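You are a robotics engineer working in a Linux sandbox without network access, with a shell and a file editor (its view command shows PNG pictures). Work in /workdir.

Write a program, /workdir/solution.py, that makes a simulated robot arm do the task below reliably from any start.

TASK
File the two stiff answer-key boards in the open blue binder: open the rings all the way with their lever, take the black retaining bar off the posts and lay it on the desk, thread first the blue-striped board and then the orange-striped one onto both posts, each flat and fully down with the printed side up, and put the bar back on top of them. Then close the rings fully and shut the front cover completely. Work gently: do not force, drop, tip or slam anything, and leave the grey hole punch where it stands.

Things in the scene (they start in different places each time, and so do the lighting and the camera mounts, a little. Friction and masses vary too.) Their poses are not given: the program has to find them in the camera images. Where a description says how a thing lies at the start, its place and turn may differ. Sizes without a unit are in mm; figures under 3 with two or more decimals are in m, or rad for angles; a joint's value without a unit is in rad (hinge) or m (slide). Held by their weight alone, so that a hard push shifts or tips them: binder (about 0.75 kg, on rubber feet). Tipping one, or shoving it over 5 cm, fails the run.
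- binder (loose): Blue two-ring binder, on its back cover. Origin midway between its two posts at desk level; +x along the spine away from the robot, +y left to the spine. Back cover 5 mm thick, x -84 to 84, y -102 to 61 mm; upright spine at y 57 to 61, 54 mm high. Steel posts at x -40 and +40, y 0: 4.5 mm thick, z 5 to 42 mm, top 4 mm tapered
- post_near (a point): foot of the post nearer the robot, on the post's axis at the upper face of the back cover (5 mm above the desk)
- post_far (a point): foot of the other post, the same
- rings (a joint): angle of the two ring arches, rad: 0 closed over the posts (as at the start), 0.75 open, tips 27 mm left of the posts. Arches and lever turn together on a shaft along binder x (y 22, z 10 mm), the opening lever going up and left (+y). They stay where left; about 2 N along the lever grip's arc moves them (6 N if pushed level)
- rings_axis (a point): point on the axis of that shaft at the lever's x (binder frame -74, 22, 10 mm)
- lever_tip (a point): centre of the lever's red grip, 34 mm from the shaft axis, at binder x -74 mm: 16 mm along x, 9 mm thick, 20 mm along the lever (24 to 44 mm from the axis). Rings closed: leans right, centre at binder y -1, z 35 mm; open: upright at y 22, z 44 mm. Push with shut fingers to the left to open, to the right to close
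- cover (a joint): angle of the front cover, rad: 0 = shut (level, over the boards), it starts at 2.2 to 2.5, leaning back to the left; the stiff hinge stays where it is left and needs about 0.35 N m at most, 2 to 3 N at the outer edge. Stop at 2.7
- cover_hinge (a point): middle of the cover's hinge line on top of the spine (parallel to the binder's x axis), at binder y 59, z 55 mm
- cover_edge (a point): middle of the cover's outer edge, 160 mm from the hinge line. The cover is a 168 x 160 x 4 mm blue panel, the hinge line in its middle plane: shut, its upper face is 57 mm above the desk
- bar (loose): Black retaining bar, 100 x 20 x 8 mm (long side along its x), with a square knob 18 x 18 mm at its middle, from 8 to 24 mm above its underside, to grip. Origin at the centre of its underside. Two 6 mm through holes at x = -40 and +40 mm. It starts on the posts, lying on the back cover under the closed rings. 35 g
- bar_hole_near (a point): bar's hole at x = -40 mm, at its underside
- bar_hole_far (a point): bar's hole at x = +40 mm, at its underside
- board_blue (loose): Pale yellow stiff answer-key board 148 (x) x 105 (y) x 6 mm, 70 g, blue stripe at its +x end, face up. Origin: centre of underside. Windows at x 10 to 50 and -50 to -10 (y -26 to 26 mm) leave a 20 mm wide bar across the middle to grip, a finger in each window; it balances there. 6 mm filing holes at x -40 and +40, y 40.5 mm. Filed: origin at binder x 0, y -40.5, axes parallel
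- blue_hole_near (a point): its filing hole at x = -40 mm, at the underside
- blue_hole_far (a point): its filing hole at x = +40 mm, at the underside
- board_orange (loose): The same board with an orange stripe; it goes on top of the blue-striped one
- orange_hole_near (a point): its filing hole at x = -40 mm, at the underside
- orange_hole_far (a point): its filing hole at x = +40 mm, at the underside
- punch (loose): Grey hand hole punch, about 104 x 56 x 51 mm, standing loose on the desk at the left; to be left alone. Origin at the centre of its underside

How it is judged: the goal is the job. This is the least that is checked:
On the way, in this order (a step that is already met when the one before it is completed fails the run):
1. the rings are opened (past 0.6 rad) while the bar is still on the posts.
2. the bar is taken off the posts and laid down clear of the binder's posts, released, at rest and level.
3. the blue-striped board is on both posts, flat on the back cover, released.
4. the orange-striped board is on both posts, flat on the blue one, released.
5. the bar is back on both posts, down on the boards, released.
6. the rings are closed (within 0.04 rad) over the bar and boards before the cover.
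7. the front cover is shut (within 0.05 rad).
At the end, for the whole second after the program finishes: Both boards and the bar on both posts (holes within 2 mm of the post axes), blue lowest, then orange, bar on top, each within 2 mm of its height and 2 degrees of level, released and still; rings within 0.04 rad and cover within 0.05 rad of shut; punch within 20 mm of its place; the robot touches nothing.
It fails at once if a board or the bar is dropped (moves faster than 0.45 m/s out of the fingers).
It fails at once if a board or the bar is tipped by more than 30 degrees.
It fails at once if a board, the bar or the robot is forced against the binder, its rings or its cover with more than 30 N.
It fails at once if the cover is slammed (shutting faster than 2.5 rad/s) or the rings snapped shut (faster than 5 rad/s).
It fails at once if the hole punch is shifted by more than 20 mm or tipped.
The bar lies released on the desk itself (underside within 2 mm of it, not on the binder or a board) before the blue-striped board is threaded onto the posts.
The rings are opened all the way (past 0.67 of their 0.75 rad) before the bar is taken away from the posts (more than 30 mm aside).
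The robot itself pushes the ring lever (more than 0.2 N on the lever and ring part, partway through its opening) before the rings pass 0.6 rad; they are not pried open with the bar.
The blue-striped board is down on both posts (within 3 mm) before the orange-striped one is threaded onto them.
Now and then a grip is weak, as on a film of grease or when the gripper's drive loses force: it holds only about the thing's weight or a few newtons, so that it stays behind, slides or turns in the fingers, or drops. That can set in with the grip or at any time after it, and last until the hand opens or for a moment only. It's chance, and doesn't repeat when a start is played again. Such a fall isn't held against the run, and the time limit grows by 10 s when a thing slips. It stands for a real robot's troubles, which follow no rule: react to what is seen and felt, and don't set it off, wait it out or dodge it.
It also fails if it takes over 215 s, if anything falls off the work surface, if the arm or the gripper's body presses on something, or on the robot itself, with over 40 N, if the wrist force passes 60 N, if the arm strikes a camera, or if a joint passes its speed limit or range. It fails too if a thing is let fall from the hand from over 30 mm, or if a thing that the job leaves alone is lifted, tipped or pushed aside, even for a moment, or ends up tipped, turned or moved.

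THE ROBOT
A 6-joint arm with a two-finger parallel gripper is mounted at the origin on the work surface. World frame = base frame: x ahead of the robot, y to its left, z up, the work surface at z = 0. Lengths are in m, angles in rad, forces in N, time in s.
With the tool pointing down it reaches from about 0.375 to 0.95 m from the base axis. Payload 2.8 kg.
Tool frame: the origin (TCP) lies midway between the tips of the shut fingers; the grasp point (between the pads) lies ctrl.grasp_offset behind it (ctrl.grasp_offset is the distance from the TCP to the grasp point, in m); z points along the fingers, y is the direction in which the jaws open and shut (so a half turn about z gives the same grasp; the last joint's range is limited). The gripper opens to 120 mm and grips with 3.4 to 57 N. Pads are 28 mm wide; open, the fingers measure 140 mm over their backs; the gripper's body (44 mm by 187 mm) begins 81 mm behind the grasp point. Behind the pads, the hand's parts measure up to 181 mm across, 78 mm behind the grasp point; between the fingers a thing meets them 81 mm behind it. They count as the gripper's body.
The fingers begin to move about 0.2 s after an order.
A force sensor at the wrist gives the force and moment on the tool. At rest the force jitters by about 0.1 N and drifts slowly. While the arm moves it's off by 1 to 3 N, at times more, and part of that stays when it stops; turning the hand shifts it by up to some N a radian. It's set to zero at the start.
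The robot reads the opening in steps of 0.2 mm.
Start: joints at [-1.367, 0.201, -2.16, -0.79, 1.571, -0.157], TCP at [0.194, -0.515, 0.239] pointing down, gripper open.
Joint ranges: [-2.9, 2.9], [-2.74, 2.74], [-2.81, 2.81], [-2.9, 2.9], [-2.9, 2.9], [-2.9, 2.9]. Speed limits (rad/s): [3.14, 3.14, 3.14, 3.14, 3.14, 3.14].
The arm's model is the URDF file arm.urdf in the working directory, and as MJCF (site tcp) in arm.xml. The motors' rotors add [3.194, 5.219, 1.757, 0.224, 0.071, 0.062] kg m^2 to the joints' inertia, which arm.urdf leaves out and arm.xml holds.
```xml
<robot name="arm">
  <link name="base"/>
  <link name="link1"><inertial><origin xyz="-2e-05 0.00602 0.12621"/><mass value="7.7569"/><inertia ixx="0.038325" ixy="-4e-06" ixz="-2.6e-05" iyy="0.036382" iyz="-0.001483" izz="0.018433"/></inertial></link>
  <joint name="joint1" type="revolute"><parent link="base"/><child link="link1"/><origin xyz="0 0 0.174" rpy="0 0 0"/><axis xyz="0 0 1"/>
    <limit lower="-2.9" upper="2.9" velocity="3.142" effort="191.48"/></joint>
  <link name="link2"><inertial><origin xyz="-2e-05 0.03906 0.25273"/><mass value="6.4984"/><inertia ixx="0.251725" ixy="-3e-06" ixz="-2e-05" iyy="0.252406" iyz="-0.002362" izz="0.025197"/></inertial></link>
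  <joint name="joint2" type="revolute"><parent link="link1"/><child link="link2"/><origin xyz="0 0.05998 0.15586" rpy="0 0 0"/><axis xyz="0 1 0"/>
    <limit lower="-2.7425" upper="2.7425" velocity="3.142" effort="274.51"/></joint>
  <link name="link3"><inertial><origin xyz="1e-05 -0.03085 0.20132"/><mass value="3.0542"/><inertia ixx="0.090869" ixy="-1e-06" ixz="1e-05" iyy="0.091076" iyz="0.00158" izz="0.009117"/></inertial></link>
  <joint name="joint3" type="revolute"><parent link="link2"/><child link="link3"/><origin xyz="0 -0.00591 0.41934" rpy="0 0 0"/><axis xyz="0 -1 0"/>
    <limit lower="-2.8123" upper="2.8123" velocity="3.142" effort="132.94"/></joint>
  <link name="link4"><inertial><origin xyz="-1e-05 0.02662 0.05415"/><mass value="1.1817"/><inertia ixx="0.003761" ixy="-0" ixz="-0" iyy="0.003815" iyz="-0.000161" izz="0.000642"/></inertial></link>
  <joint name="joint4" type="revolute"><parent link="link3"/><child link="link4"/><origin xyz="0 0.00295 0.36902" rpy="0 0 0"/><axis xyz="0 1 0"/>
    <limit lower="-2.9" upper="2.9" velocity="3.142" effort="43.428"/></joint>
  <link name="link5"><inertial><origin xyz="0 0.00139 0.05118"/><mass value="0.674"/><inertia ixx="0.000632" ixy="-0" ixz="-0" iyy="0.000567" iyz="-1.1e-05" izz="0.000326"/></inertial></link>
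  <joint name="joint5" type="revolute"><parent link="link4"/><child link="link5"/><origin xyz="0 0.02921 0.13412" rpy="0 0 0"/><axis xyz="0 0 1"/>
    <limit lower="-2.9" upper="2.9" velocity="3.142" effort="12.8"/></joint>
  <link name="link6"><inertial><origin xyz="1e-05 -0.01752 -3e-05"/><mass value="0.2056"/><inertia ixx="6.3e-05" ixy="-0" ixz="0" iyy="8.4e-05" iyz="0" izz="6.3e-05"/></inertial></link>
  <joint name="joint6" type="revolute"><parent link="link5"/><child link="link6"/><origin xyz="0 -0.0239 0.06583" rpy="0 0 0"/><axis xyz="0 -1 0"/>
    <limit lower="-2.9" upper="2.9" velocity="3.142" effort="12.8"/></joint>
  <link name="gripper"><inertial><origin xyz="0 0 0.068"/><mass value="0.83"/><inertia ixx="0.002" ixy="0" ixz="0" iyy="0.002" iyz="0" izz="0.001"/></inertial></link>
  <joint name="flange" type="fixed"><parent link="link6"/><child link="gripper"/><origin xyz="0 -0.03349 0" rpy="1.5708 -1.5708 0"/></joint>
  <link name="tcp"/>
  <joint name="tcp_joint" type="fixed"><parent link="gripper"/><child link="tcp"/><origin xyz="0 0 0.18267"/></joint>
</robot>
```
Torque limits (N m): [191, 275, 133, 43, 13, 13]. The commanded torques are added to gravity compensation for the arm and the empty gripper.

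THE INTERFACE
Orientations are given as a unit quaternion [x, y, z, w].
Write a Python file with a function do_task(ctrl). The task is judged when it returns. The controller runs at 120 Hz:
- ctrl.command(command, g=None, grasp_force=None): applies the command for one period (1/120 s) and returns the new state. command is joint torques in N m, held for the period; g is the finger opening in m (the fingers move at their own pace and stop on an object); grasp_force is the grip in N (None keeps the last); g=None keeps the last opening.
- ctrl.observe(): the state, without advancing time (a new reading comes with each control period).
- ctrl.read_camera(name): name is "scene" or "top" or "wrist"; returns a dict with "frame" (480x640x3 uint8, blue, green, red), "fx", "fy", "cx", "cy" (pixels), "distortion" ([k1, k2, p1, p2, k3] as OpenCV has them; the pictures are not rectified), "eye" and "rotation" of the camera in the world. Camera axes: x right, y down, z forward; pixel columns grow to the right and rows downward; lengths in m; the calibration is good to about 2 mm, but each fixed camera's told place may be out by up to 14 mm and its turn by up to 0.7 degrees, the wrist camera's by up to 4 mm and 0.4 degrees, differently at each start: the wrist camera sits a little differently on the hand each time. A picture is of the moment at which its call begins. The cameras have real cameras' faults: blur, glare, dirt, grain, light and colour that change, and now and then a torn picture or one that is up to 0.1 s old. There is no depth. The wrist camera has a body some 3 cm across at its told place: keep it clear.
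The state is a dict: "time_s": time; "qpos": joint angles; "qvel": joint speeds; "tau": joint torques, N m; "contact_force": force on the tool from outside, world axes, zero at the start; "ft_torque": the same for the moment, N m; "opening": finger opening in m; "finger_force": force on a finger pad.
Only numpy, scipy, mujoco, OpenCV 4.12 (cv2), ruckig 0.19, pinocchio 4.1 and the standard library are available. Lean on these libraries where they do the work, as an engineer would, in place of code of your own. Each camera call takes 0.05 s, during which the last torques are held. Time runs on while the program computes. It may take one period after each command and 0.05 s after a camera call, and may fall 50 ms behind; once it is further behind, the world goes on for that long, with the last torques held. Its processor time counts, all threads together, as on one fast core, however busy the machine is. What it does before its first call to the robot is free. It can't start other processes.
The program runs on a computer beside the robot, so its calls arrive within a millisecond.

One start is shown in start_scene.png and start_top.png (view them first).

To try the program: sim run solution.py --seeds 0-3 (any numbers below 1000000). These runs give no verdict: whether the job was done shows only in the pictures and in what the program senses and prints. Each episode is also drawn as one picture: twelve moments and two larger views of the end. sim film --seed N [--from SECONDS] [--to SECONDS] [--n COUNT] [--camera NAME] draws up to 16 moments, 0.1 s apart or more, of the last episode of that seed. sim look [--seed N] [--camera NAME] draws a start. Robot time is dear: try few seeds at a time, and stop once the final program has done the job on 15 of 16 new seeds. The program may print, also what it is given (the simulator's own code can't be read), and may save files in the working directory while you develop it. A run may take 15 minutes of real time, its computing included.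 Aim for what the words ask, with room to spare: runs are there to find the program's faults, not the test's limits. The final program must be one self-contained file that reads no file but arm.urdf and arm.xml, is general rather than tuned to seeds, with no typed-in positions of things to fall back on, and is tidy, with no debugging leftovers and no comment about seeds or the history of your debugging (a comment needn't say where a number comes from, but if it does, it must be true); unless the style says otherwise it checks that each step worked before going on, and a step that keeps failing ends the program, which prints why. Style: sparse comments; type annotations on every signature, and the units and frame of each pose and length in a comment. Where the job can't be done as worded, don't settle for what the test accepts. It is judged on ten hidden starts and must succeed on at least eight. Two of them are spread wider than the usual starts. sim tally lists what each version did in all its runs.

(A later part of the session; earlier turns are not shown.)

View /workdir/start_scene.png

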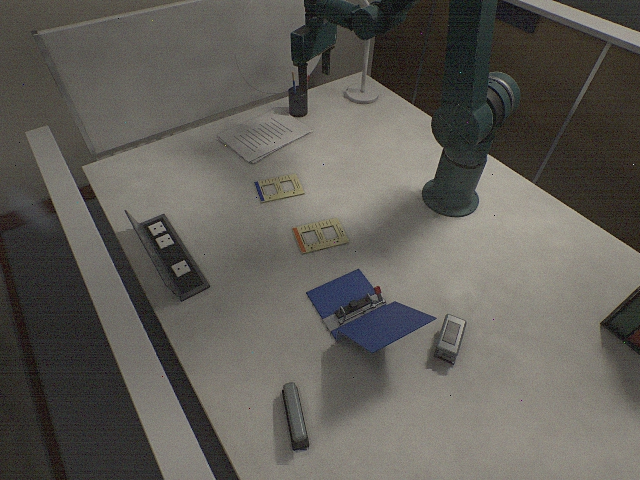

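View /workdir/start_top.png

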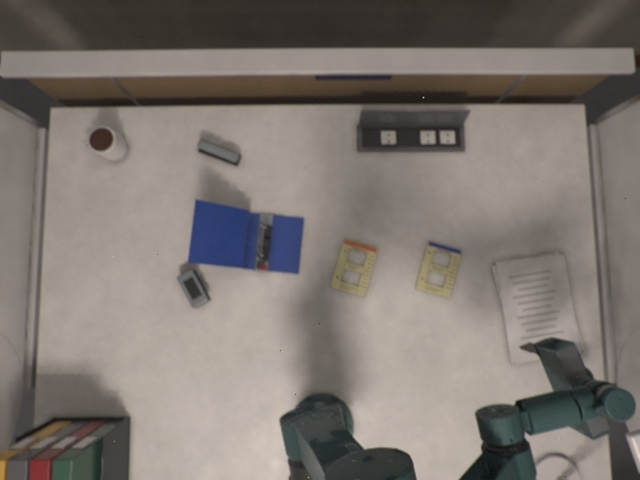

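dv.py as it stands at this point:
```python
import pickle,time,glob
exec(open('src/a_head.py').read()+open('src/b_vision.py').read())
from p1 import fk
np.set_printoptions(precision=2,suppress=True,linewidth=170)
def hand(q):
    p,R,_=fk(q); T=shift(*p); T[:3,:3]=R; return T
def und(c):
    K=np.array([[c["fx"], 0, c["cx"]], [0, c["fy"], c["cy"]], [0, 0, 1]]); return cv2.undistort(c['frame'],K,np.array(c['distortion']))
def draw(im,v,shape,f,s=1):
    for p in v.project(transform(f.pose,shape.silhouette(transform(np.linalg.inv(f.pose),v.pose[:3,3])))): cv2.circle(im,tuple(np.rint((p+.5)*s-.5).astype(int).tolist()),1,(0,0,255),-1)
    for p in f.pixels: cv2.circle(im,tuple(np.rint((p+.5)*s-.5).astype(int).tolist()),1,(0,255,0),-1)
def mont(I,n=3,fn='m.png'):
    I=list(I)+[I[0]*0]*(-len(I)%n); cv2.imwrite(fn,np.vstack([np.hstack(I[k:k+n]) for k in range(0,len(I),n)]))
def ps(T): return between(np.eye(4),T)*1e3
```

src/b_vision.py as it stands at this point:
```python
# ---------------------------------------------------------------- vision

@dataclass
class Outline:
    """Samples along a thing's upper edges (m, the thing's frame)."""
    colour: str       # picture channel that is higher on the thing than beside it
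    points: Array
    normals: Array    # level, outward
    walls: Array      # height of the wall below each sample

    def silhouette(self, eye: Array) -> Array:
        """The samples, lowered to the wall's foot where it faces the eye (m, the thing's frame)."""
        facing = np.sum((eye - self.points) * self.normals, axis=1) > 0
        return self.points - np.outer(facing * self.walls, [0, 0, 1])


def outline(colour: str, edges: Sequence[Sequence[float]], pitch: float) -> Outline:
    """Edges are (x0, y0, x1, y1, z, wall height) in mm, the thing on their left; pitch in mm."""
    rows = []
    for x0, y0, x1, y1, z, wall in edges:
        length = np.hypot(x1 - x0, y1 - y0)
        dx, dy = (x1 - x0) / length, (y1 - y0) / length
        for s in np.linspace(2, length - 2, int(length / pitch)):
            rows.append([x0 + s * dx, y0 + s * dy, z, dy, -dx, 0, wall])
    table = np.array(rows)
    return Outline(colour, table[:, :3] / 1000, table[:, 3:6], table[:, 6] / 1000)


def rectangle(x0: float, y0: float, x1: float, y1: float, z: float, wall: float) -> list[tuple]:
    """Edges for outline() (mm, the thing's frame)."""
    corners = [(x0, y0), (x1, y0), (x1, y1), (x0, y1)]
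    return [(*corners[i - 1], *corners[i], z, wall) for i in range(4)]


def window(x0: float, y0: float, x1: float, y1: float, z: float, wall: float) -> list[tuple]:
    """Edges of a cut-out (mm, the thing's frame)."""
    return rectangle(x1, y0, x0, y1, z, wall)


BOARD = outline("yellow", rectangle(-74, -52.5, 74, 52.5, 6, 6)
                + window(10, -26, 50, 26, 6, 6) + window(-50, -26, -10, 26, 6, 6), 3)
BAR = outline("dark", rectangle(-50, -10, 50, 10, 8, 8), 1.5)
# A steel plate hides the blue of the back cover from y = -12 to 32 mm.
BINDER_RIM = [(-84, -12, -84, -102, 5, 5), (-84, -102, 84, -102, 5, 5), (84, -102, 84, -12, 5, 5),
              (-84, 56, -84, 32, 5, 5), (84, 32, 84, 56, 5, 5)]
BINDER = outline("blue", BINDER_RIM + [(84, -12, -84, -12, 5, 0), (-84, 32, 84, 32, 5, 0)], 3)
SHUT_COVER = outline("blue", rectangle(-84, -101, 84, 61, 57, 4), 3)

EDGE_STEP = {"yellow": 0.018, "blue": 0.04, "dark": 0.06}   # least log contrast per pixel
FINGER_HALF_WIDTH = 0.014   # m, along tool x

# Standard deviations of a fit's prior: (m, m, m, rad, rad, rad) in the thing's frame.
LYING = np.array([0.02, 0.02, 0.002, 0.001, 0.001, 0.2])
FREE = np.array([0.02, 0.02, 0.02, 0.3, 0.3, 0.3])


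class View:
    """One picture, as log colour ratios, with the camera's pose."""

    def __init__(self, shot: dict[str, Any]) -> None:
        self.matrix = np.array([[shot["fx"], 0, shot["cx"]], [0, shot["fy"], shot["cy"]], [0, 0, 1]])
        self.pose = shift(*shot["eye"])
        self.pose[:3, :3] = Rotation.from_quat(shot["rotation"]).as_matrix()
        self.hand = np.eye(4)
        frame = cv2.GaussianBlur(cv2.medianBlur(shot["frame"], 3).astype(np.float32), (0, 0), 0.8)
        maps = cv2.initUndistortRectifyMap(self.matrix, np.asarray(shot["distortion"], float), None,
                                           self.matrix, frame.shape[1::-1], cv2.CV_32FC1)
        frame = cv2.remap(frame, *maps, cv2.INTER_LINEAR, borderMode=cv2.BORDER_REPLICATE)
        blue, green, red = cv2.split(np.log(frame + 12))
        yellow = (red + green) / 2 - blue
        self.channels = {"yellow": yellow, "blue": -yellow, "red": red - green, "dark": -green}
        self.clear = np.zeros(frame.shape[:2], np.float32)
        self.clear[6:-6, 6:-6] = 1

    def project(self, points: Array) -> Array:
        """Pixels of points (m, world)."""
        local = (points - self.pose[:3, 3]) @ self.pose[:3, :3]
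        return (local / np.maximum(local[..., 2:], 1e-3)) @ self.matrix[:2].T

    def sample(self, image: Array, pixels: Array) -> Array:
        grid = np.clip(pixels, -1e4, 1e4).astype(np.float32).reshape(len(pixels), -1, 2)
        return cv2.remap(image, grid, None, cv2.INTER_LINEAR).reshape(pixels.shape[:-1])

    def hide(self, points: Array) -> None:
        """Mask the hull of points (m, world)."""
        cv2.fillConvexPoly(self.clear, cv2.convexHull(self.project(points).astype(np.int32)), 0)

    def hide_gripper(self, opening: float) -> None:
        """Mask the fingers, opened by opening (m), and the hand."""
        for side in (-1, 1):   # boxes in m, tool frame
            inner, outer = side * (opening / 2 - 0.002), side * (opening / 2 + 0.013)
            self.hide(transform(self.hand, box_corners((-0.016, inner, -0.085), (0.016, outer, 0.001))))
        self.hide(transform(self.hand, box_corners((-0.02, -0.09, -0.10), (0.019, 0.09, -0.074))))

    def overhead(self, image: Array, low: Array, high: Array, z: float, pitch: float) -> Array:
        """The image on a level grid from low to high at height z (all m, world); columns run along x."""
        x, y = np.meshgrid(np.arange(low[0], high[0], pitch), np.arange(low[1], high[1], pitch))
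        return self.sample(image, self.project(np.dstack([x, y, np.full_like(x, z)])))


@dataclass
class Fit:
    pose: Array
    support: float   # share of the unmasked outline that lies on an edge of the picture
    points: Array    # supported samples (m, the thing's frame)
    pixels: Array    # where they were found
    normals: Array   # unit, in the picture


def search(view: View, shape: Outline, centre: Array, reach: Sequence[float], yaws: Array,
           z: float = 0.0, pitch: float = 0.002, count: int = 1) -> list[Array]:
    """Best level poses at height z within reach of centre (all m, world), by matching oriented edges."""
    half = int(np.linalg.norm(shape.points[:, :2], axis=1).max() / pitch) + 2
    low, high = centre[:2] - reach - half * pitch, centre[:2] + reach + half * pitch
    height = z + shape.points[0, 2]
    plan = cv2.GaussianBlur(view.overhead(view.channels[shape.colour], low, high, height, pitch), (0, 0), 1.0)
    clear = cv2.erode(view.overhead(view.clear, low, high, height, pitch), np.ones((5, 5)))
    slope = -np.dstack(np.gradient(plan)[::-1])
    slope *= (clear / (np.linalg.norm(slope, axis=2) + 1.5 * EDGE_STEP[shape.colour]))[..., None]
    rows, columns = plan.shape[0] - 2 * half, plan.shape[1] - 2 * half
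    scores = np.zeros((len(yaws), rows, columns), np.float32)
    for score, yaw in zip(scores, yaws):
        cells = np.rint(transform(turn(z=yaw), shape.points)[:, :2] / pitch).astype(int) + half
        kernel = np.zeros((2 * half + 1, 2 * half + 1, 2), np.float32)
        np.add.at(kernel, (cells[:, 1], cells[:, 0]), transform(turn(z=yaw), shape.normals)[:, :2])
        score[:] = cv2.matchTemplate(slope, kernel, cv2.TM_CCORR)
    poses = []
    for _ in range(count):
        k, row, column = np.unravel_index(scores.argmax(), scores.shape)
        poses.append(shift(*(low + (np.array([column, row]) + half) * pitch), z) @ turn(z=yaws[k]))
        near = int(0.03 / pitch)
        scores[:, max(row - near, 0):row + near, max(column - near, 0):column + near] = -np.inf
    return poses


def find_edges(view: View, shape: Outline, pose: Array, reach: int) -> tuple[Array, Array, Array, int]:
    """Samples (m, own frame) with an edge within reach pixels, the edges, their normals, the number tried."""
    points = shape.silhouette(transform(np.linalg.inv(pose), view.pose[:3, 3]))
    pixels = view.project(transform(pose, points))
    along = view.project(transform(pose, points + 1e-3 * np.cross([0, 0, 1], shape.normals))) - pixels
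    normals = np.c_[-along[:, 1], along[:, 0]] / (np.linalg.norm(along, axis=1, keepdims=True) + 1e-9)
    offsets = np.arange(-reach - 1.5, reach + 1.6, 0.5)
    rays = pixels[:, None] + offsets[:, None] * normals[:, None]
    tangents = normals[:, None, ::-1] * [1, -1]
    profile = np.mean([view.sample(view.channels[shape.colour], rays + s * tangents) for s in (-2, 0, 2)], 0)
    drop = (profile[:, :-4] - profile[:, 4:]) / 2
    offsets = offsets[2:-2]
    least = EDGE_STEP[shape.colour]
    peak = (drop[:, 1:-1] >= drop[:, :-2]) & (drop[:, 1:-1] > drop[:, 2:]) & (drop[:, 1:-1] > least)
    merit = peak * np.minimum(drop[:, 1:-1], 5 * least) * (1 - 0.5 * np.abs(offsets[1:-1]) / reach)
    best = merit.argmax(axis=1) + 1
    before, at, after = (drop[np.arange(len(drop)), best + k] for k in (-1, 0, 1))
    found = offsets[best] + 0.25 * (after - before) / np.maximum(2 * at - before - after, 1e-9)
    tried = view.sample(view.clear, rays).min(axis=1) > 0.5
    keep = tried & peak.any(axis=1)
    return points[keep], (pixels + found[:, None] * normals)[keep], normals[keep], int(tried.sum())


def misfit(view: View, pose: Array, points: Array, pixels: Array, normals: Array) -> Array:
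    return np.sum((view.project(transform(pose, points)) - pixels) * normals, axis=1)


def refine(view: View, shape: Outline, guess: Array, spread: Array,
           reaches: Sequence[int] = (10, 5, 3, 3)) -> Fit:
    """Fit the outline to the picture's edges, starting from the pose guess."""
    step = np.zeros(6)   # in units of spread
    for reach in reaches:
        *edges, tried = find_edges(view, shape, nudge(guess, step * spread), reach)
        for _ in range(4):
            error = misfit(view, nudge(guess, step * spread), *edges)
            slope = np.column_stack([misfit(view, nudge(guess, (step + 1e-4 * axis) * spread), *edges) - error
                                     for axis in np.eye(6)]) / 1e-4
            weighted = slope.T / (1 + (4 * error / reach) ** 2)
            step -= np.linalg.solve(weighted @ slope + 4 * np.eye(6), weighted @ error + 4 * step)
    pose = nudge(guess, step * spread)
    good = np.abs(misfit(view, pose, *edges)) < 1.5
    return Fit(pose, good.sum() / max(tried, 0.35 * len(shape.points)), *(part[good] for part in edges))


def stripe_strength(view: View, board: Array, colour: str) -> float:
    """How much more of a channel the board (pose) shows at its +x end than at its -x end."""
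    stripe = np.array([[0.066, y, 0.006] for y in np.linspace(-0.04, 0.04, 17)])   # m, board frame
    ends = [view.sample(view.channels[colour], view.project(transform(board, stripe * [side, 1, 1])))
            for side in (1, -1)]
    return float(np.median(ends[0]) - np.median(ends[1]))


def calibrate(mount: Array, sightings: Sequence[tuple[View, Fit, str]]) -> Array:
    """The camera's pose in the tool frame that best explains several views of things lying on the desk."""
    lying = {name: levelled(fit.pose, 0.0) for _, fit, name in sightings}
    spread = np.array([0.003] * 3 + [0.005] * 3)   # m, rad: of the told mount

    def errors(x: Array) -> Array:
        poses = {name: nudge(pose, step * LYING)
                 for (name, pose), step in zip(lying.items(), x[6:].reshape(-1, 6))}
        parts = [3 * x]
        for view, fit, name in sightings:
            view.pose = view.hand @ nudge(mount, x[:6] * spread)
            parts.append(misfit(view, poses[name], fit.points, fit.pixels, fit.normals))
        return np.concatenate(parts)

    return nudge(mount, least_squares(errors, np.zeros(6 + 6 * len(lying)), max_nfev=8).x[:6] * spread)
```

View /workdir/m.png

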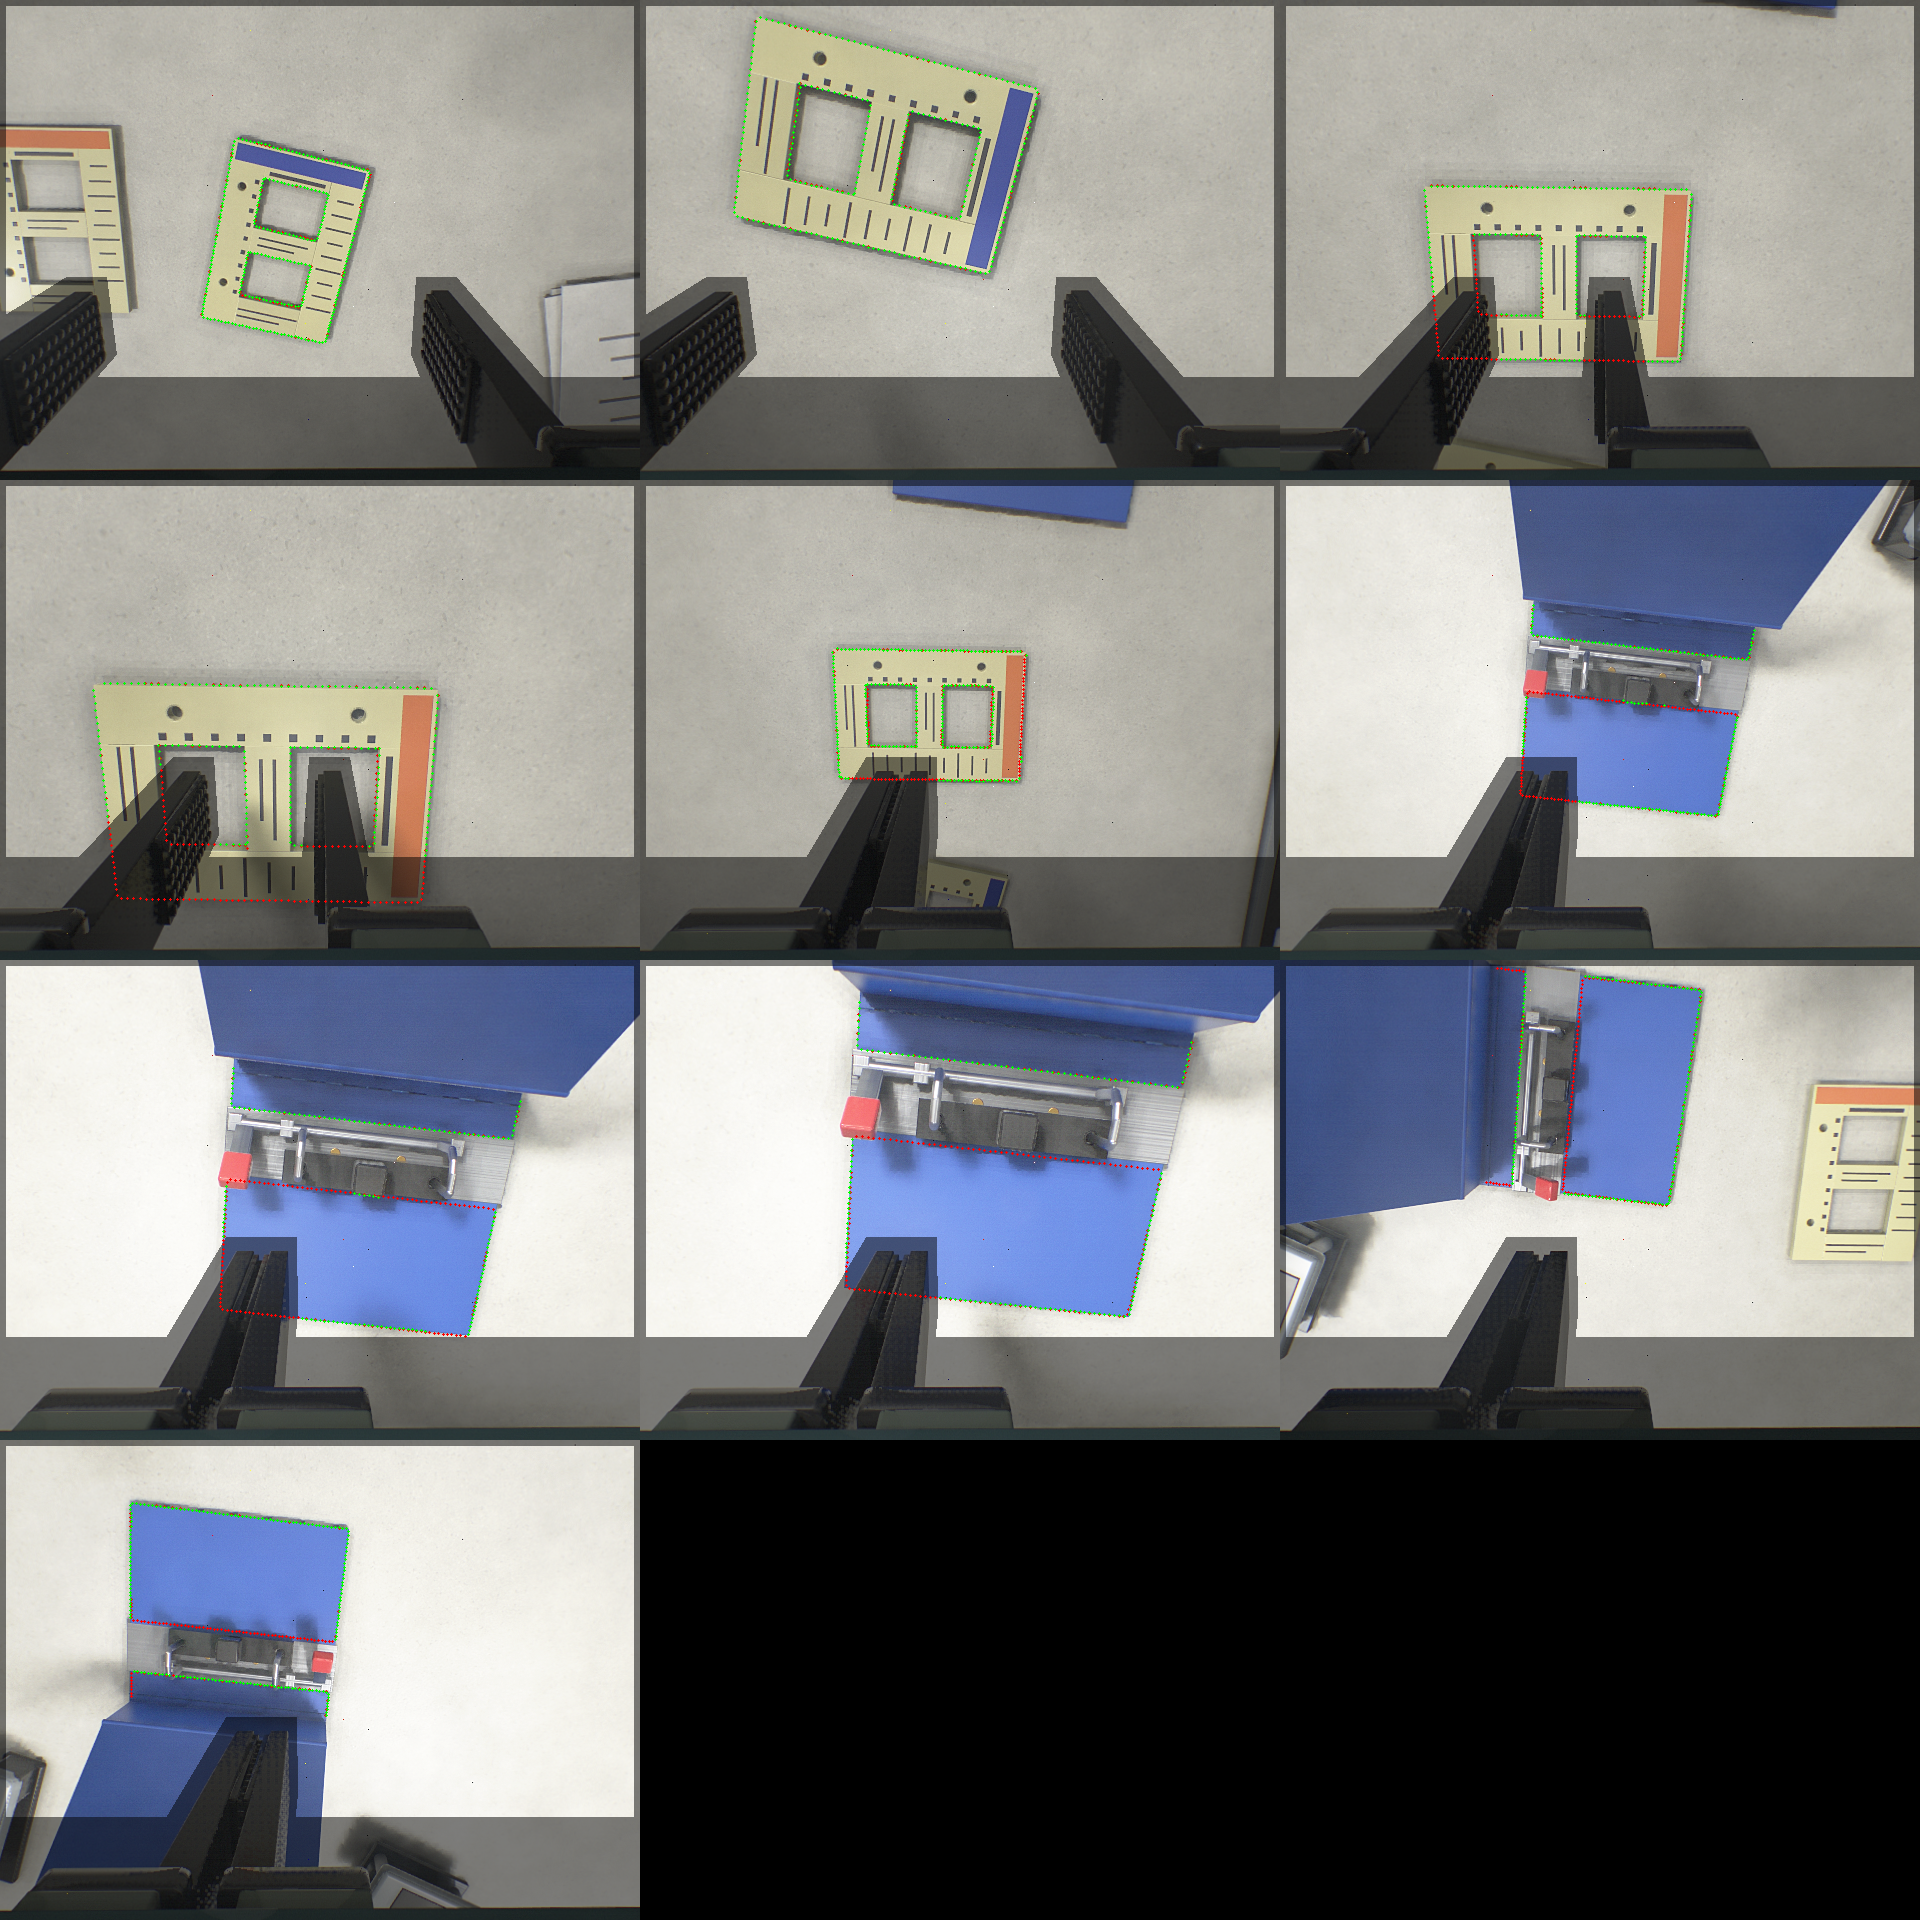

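```bash
cd /workdir; sed -i 's/(-0.02, -0.09, -0.10), (0.019, 0.09, -0.074)/(-0.02, -0.09, -0.10), (0.019, 0.09, -0.088)/; s/inner, -0.085/inner, -0.09/; s/near = int(0.03 \/ pitch)/near = int(0.09 \/ pitch)/' src/b_vision.py
cat > v2.py <<'E'
from dv import *
l,p=pickle.load(open('d/p1.pkl','rb'))
RIM=outline('blue',BINDER_RIM,2)
B=shift(.59,.14)@turn(z=-.11)
I=[]
for i in (8,9,10,12,13):
    v=View(p[i]); v.hand=hand(p[i]['q']); v.hide_gripper(0); v.pose=nudge(v.pose,np.array([0.67,-2.42,1.12,2.15,0,0])/1e3)
    f=refine(v,RIM,B,LYING); r=[]
    for e in BINDER_RIM+[(84, -12, -84, -12, 5, 0), (-84, 32, 84, 32, 5, 0)]:
        P,px,n,_=find_edges(v,outline('blue',[e],2),f.pose,6); r.append(-np.median(misfit(v,f.pose,P,px,n))*v.pose[2,3]/.461 if len(P) else 9)
    print(ps(f.pose),f.support,np.array(r))
    v2=View(p[i]); v2.pose=np.linalg.inv(f.pose)@v.pose
    im=np.dstack([v2.overhead(und(p[i])[...,k].astype(np.float32),np.array([-.1,-.11]),np.array([.1,.07]),.005,.00025) for k in range(3)])[::-1].astype(np.uint8).copy()
    for x in (-40,40): cv2.circle(im,(400+4*x,280),9,(0,255,0))
    cv2.rectangle(im,(400-336,280-244),(400+336,280+408),(0,0,255))
    I.append(im)
mont(I[1:],2)
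E
python3 v2.py; for s in $(seq 10 39); do sim look --seed $s --camera top >/dev/null; done; ls pics | wc -l
cat > v3.py <<'E'
from dv import *
l,p=pickle.load(open('d/p1.pkl','rb'))
I=[]
for i in range(2,38):
    c=dict(p[0]); c['frame']=cv2.imread(f'pics/look_{i}.png'); top=View(c)
    B=search(top,BINDER,np.array([.6,.05]),(.25,.5),np.arange(-.9,.91,.06),pitch=.003)[0]
    bs=search(top,BOARD,np.array([.6,0]),(.25,.55),np.arange(-1.57,1.57,.08),pitch=.003,count=2)
    print(i,*[ps(b)[[0,1,5]] for b in [B]+bs])
    im=und(c)
    for sh,b in ((BINDER,B),(BOARD,bs[0]),(BOARD,bs[1])): draw(im,top,Outline('',sh.points[::3],sh.normals[::3],sh.walls[::3]),Fit(b,0,[],[],[]))
    I.append(im[130:330,150:500])
mont(I,5,'m2.png')
E
python3 v3.py
```

View /workdir/m.png

View /workdir/m2.png

```text
[ 589.69  141.55   -0.9     0.01    0.03 -112.85] 0.9871794871794872 [ 0.02 -0.01 -0.04 -0.06 -0.02  0.38  1.81]
[ 590.04  141.58   -0.77    0.02    0.05 -112.55] 0.9794520547945206 [ 0.03 -0.   -0.02 -0.04  0.03  0.21  1.87]
[ 590.1   141.63   -0.66    0.01    0.05 -112.69] 0.9939024390243902 [ 0.02  0.   -0.01 -0.02 -0.01  1.02  1.89]
[ 589.73  141.93   -1.28    0.04   -0.01 -112.79] 1.0 [-0.06  0.    0.01  0.11  9.    2.36  1.55]
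[ 590.38  141.8    -0.21    0.01    0.   -113.66] 1.0 [-0.01  0.01  0.02  0.01 -0.02  2.9   1.77]
39
2 [572. 135. 120.] [ 539. -289. -130.] [ 548. -100.  110.]
3 [ 560.  147. -120.] [533. -70. 190.] [ 434. -316. -130.]
4 [572. 117.  -0.] [ 611. -175.   30.] [ 512. -349.   30.]
5 [ 587.  165. -120.] [ 449. -301.  -50.] [ 617. -130. -130.]
6 [563. 204. -60.] [ 527. -109.  190.] [ 440. -256. -370.]
7 [527. 168. -60.] [548. -79. 190.] [ 419. -271.  110.]
8 [ 599.  129. -120.] [ 548. -322.   30.] [ 587.  -94. -210.]
9 [ 518.  147. -120.] [ 476. -331.   30.] [533. -91.  30.]
10 [ 608.  156. -120.] [ 488. -283.  110.] [524. -55. -50.]
11 [542. 159. -60.] [ 491. -304.   30.] [ 545. -151.  110.]
12 [656.  81.  60.] [ 590. -262.  270.] [ 542. -106.  -50.]
13 [ 605.  102. -120.] [ 485. -319.  -50.] [ 506. -109.  -50.]
14 [593.  96. -60.] [ 473. -376.  350.] [ 470. -187.  110.]
15 [590.  51. -60.] [ 467. -337. -210.] [ 611. -175.  190.]
16 [ 581.  132. -120.] [ 512. -343. -450.] [ 551. -163.  190.]
17 [ 560.  222. -120.] [ 506. -283.  -50.] [461. -67.  30.]
18 [572. 117.  -0.] [551. -97. 270.] [ 434. -337. -290.]
19 [ 590.  147. -120.] [ 626. -139.  110.] [ 548. -289.   30.]
20 [611.  96.  -0.] [ 458. -307.  270.] [ 482. -130. -210.]
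21 [ 641.  102. -120.] [ 494. -262.  190.] [590. -85. -50.]
22 [590.  51. -60.] [ 554. -145.  -50.] [ 530. -292.   30.]
23 [584.  42.  -0.] [ 560. -166. -130.] [ 491. -331.  270.]
24 [608.  69.  -0.] [ 533. -313. -210.] [ 491. -121.  -50.]
25 [560. 147. -60.] [ 605. -361.   30.] [ 464. -133. -290.]
26 [ 554.  192. -120.] [ 506. -376. -210.] [569. -82. 110.]
27 [563. 123. -60.] [ 587. -352.   30.] [ 500. -208.  -50.]
28 [590. 177.  60.] [ 497. -160.   30.] [ 536. -334.  -50.]
29 [626. 132. -60.] [ 536. -280. -130.] [569. -97. 430.]
30 [533.  84.  -0.] [ 587. -139.   30.] [ 587. -319.  110.]
31 [ 560.   90. -120.] [ 509. -289.  350.] [ 539. -115.  -50.]
32 [494. 195.  -0.] [ 551. -118.  110.] [ 461. -292.  -50.]
33 [614. 174. 120.] [ 611. -145. -370.] [ 503. -295. -290.]
34 [554. 132. -60.] [ 506. -280. -290.] [ 455. -112.   30.]
35 [551.  63.  60.] [ 470. -148.  -50.] [ 410. -358.  190.]
36 [602. 114.  -0.] [ 521. -283.  -50.] [548. -94. -50.]
37 [605. 138. -60.] [ 587. -100.  -50.] [ 431. -265.  -50.]
```

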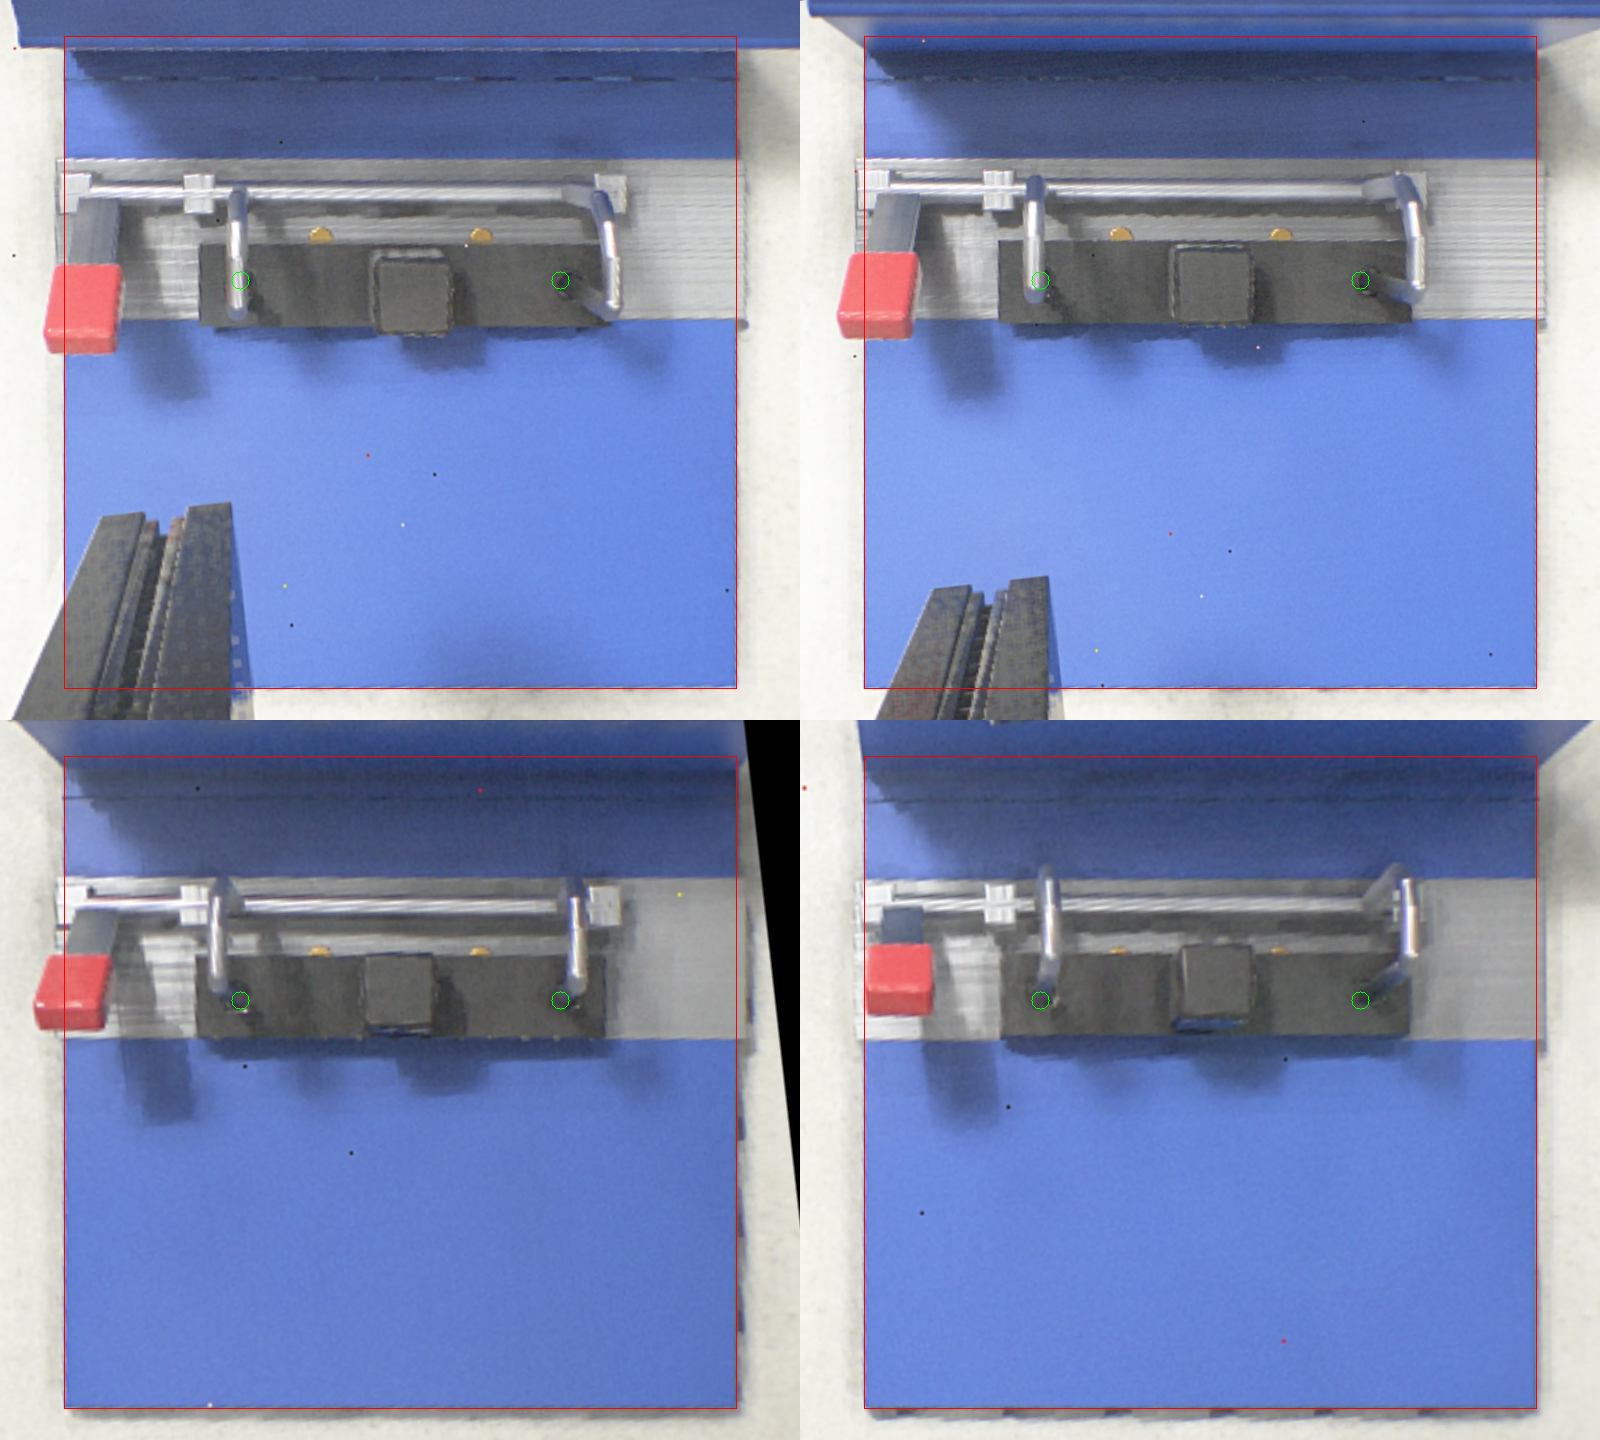

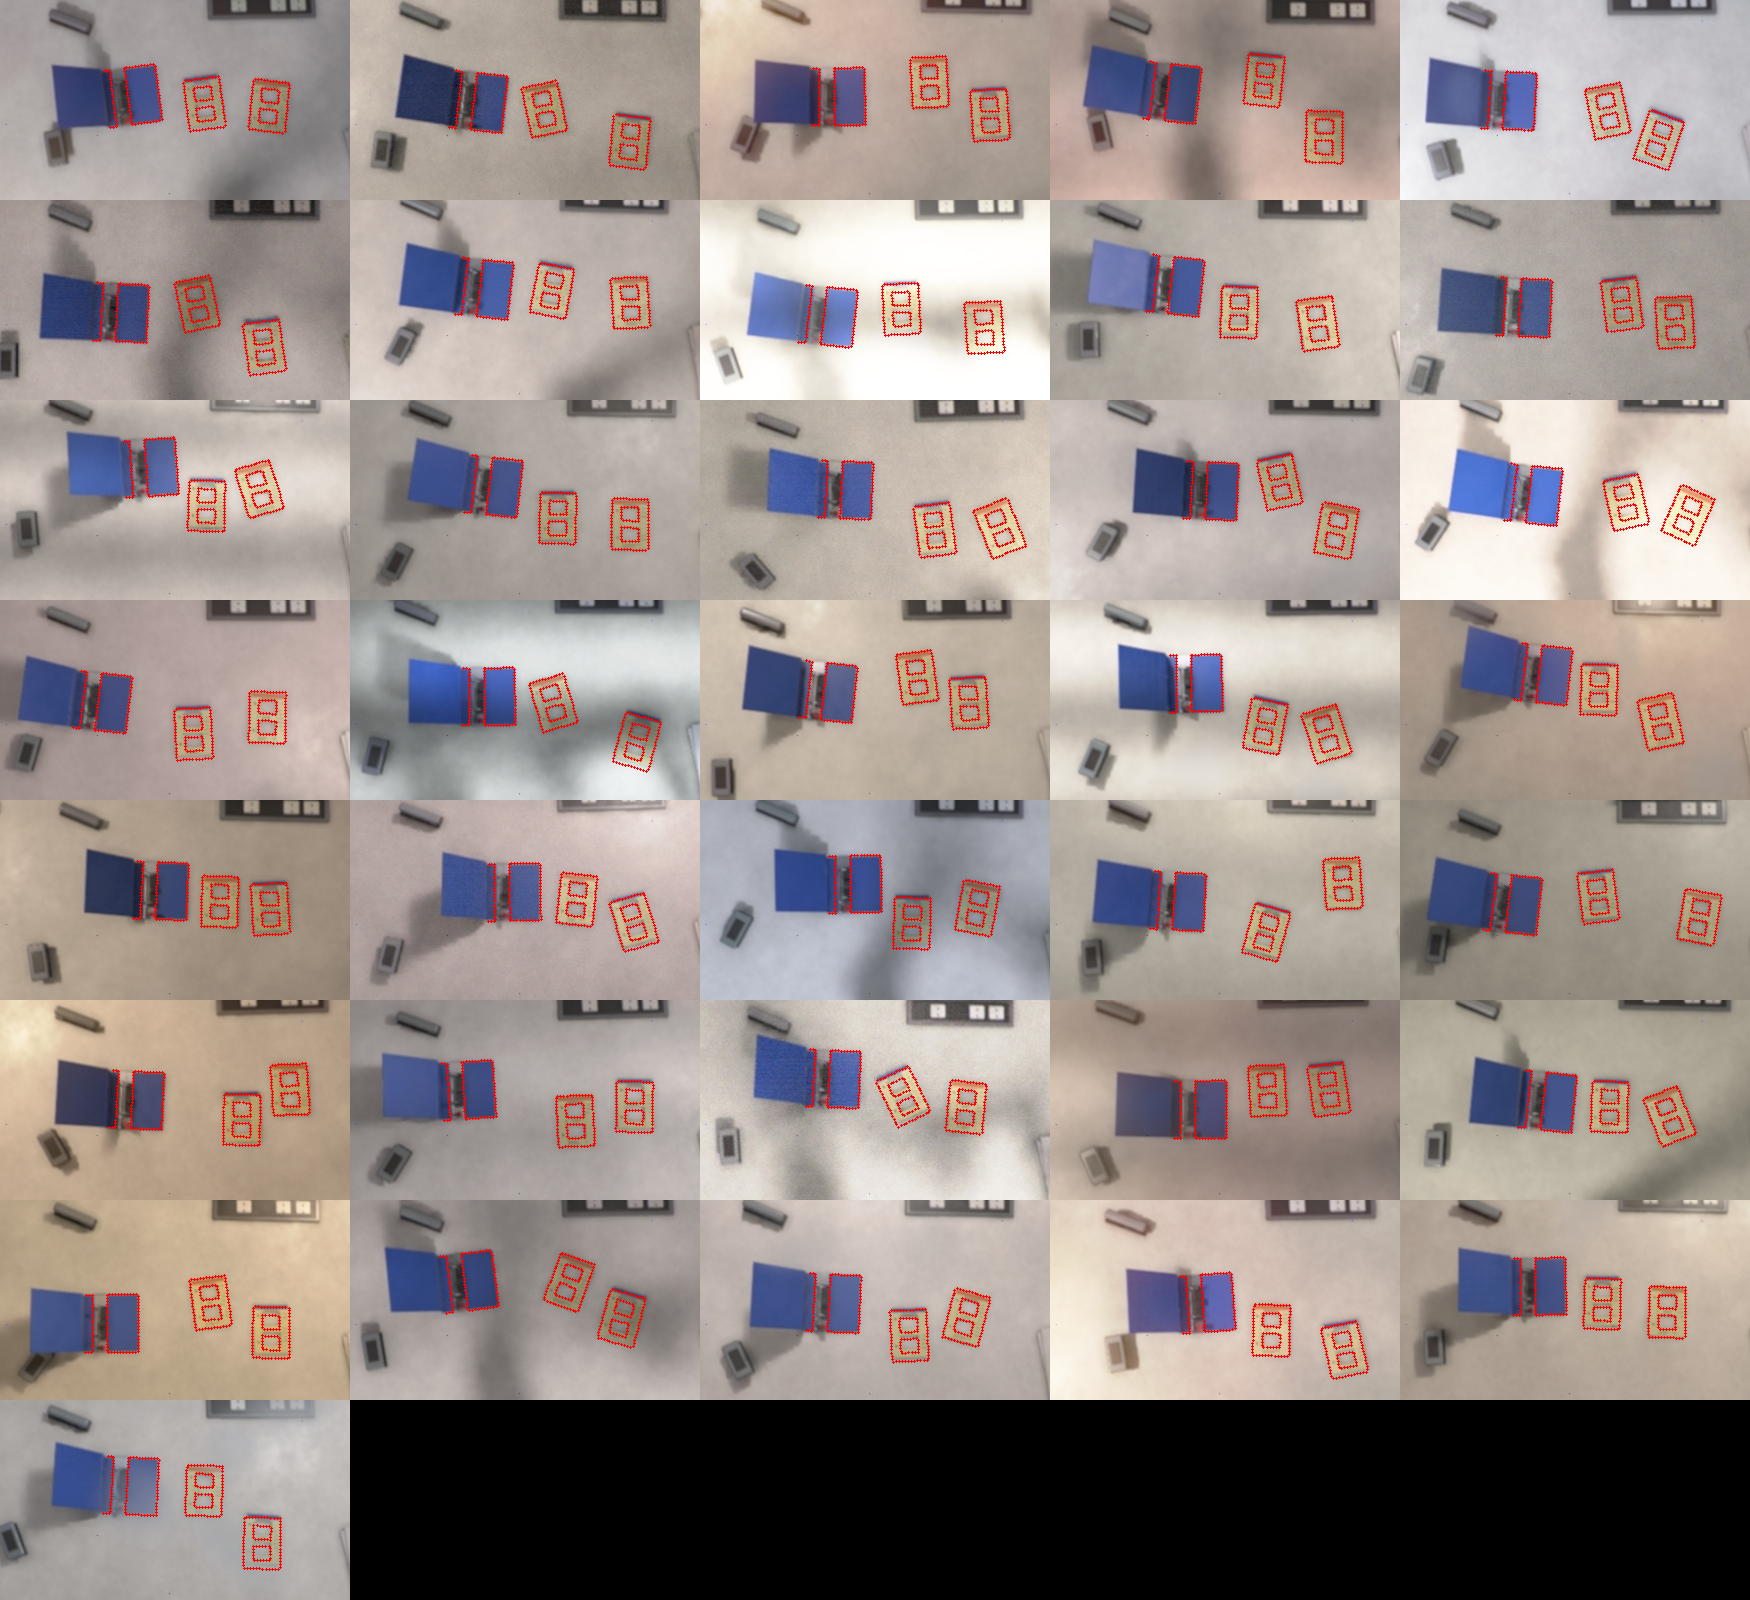

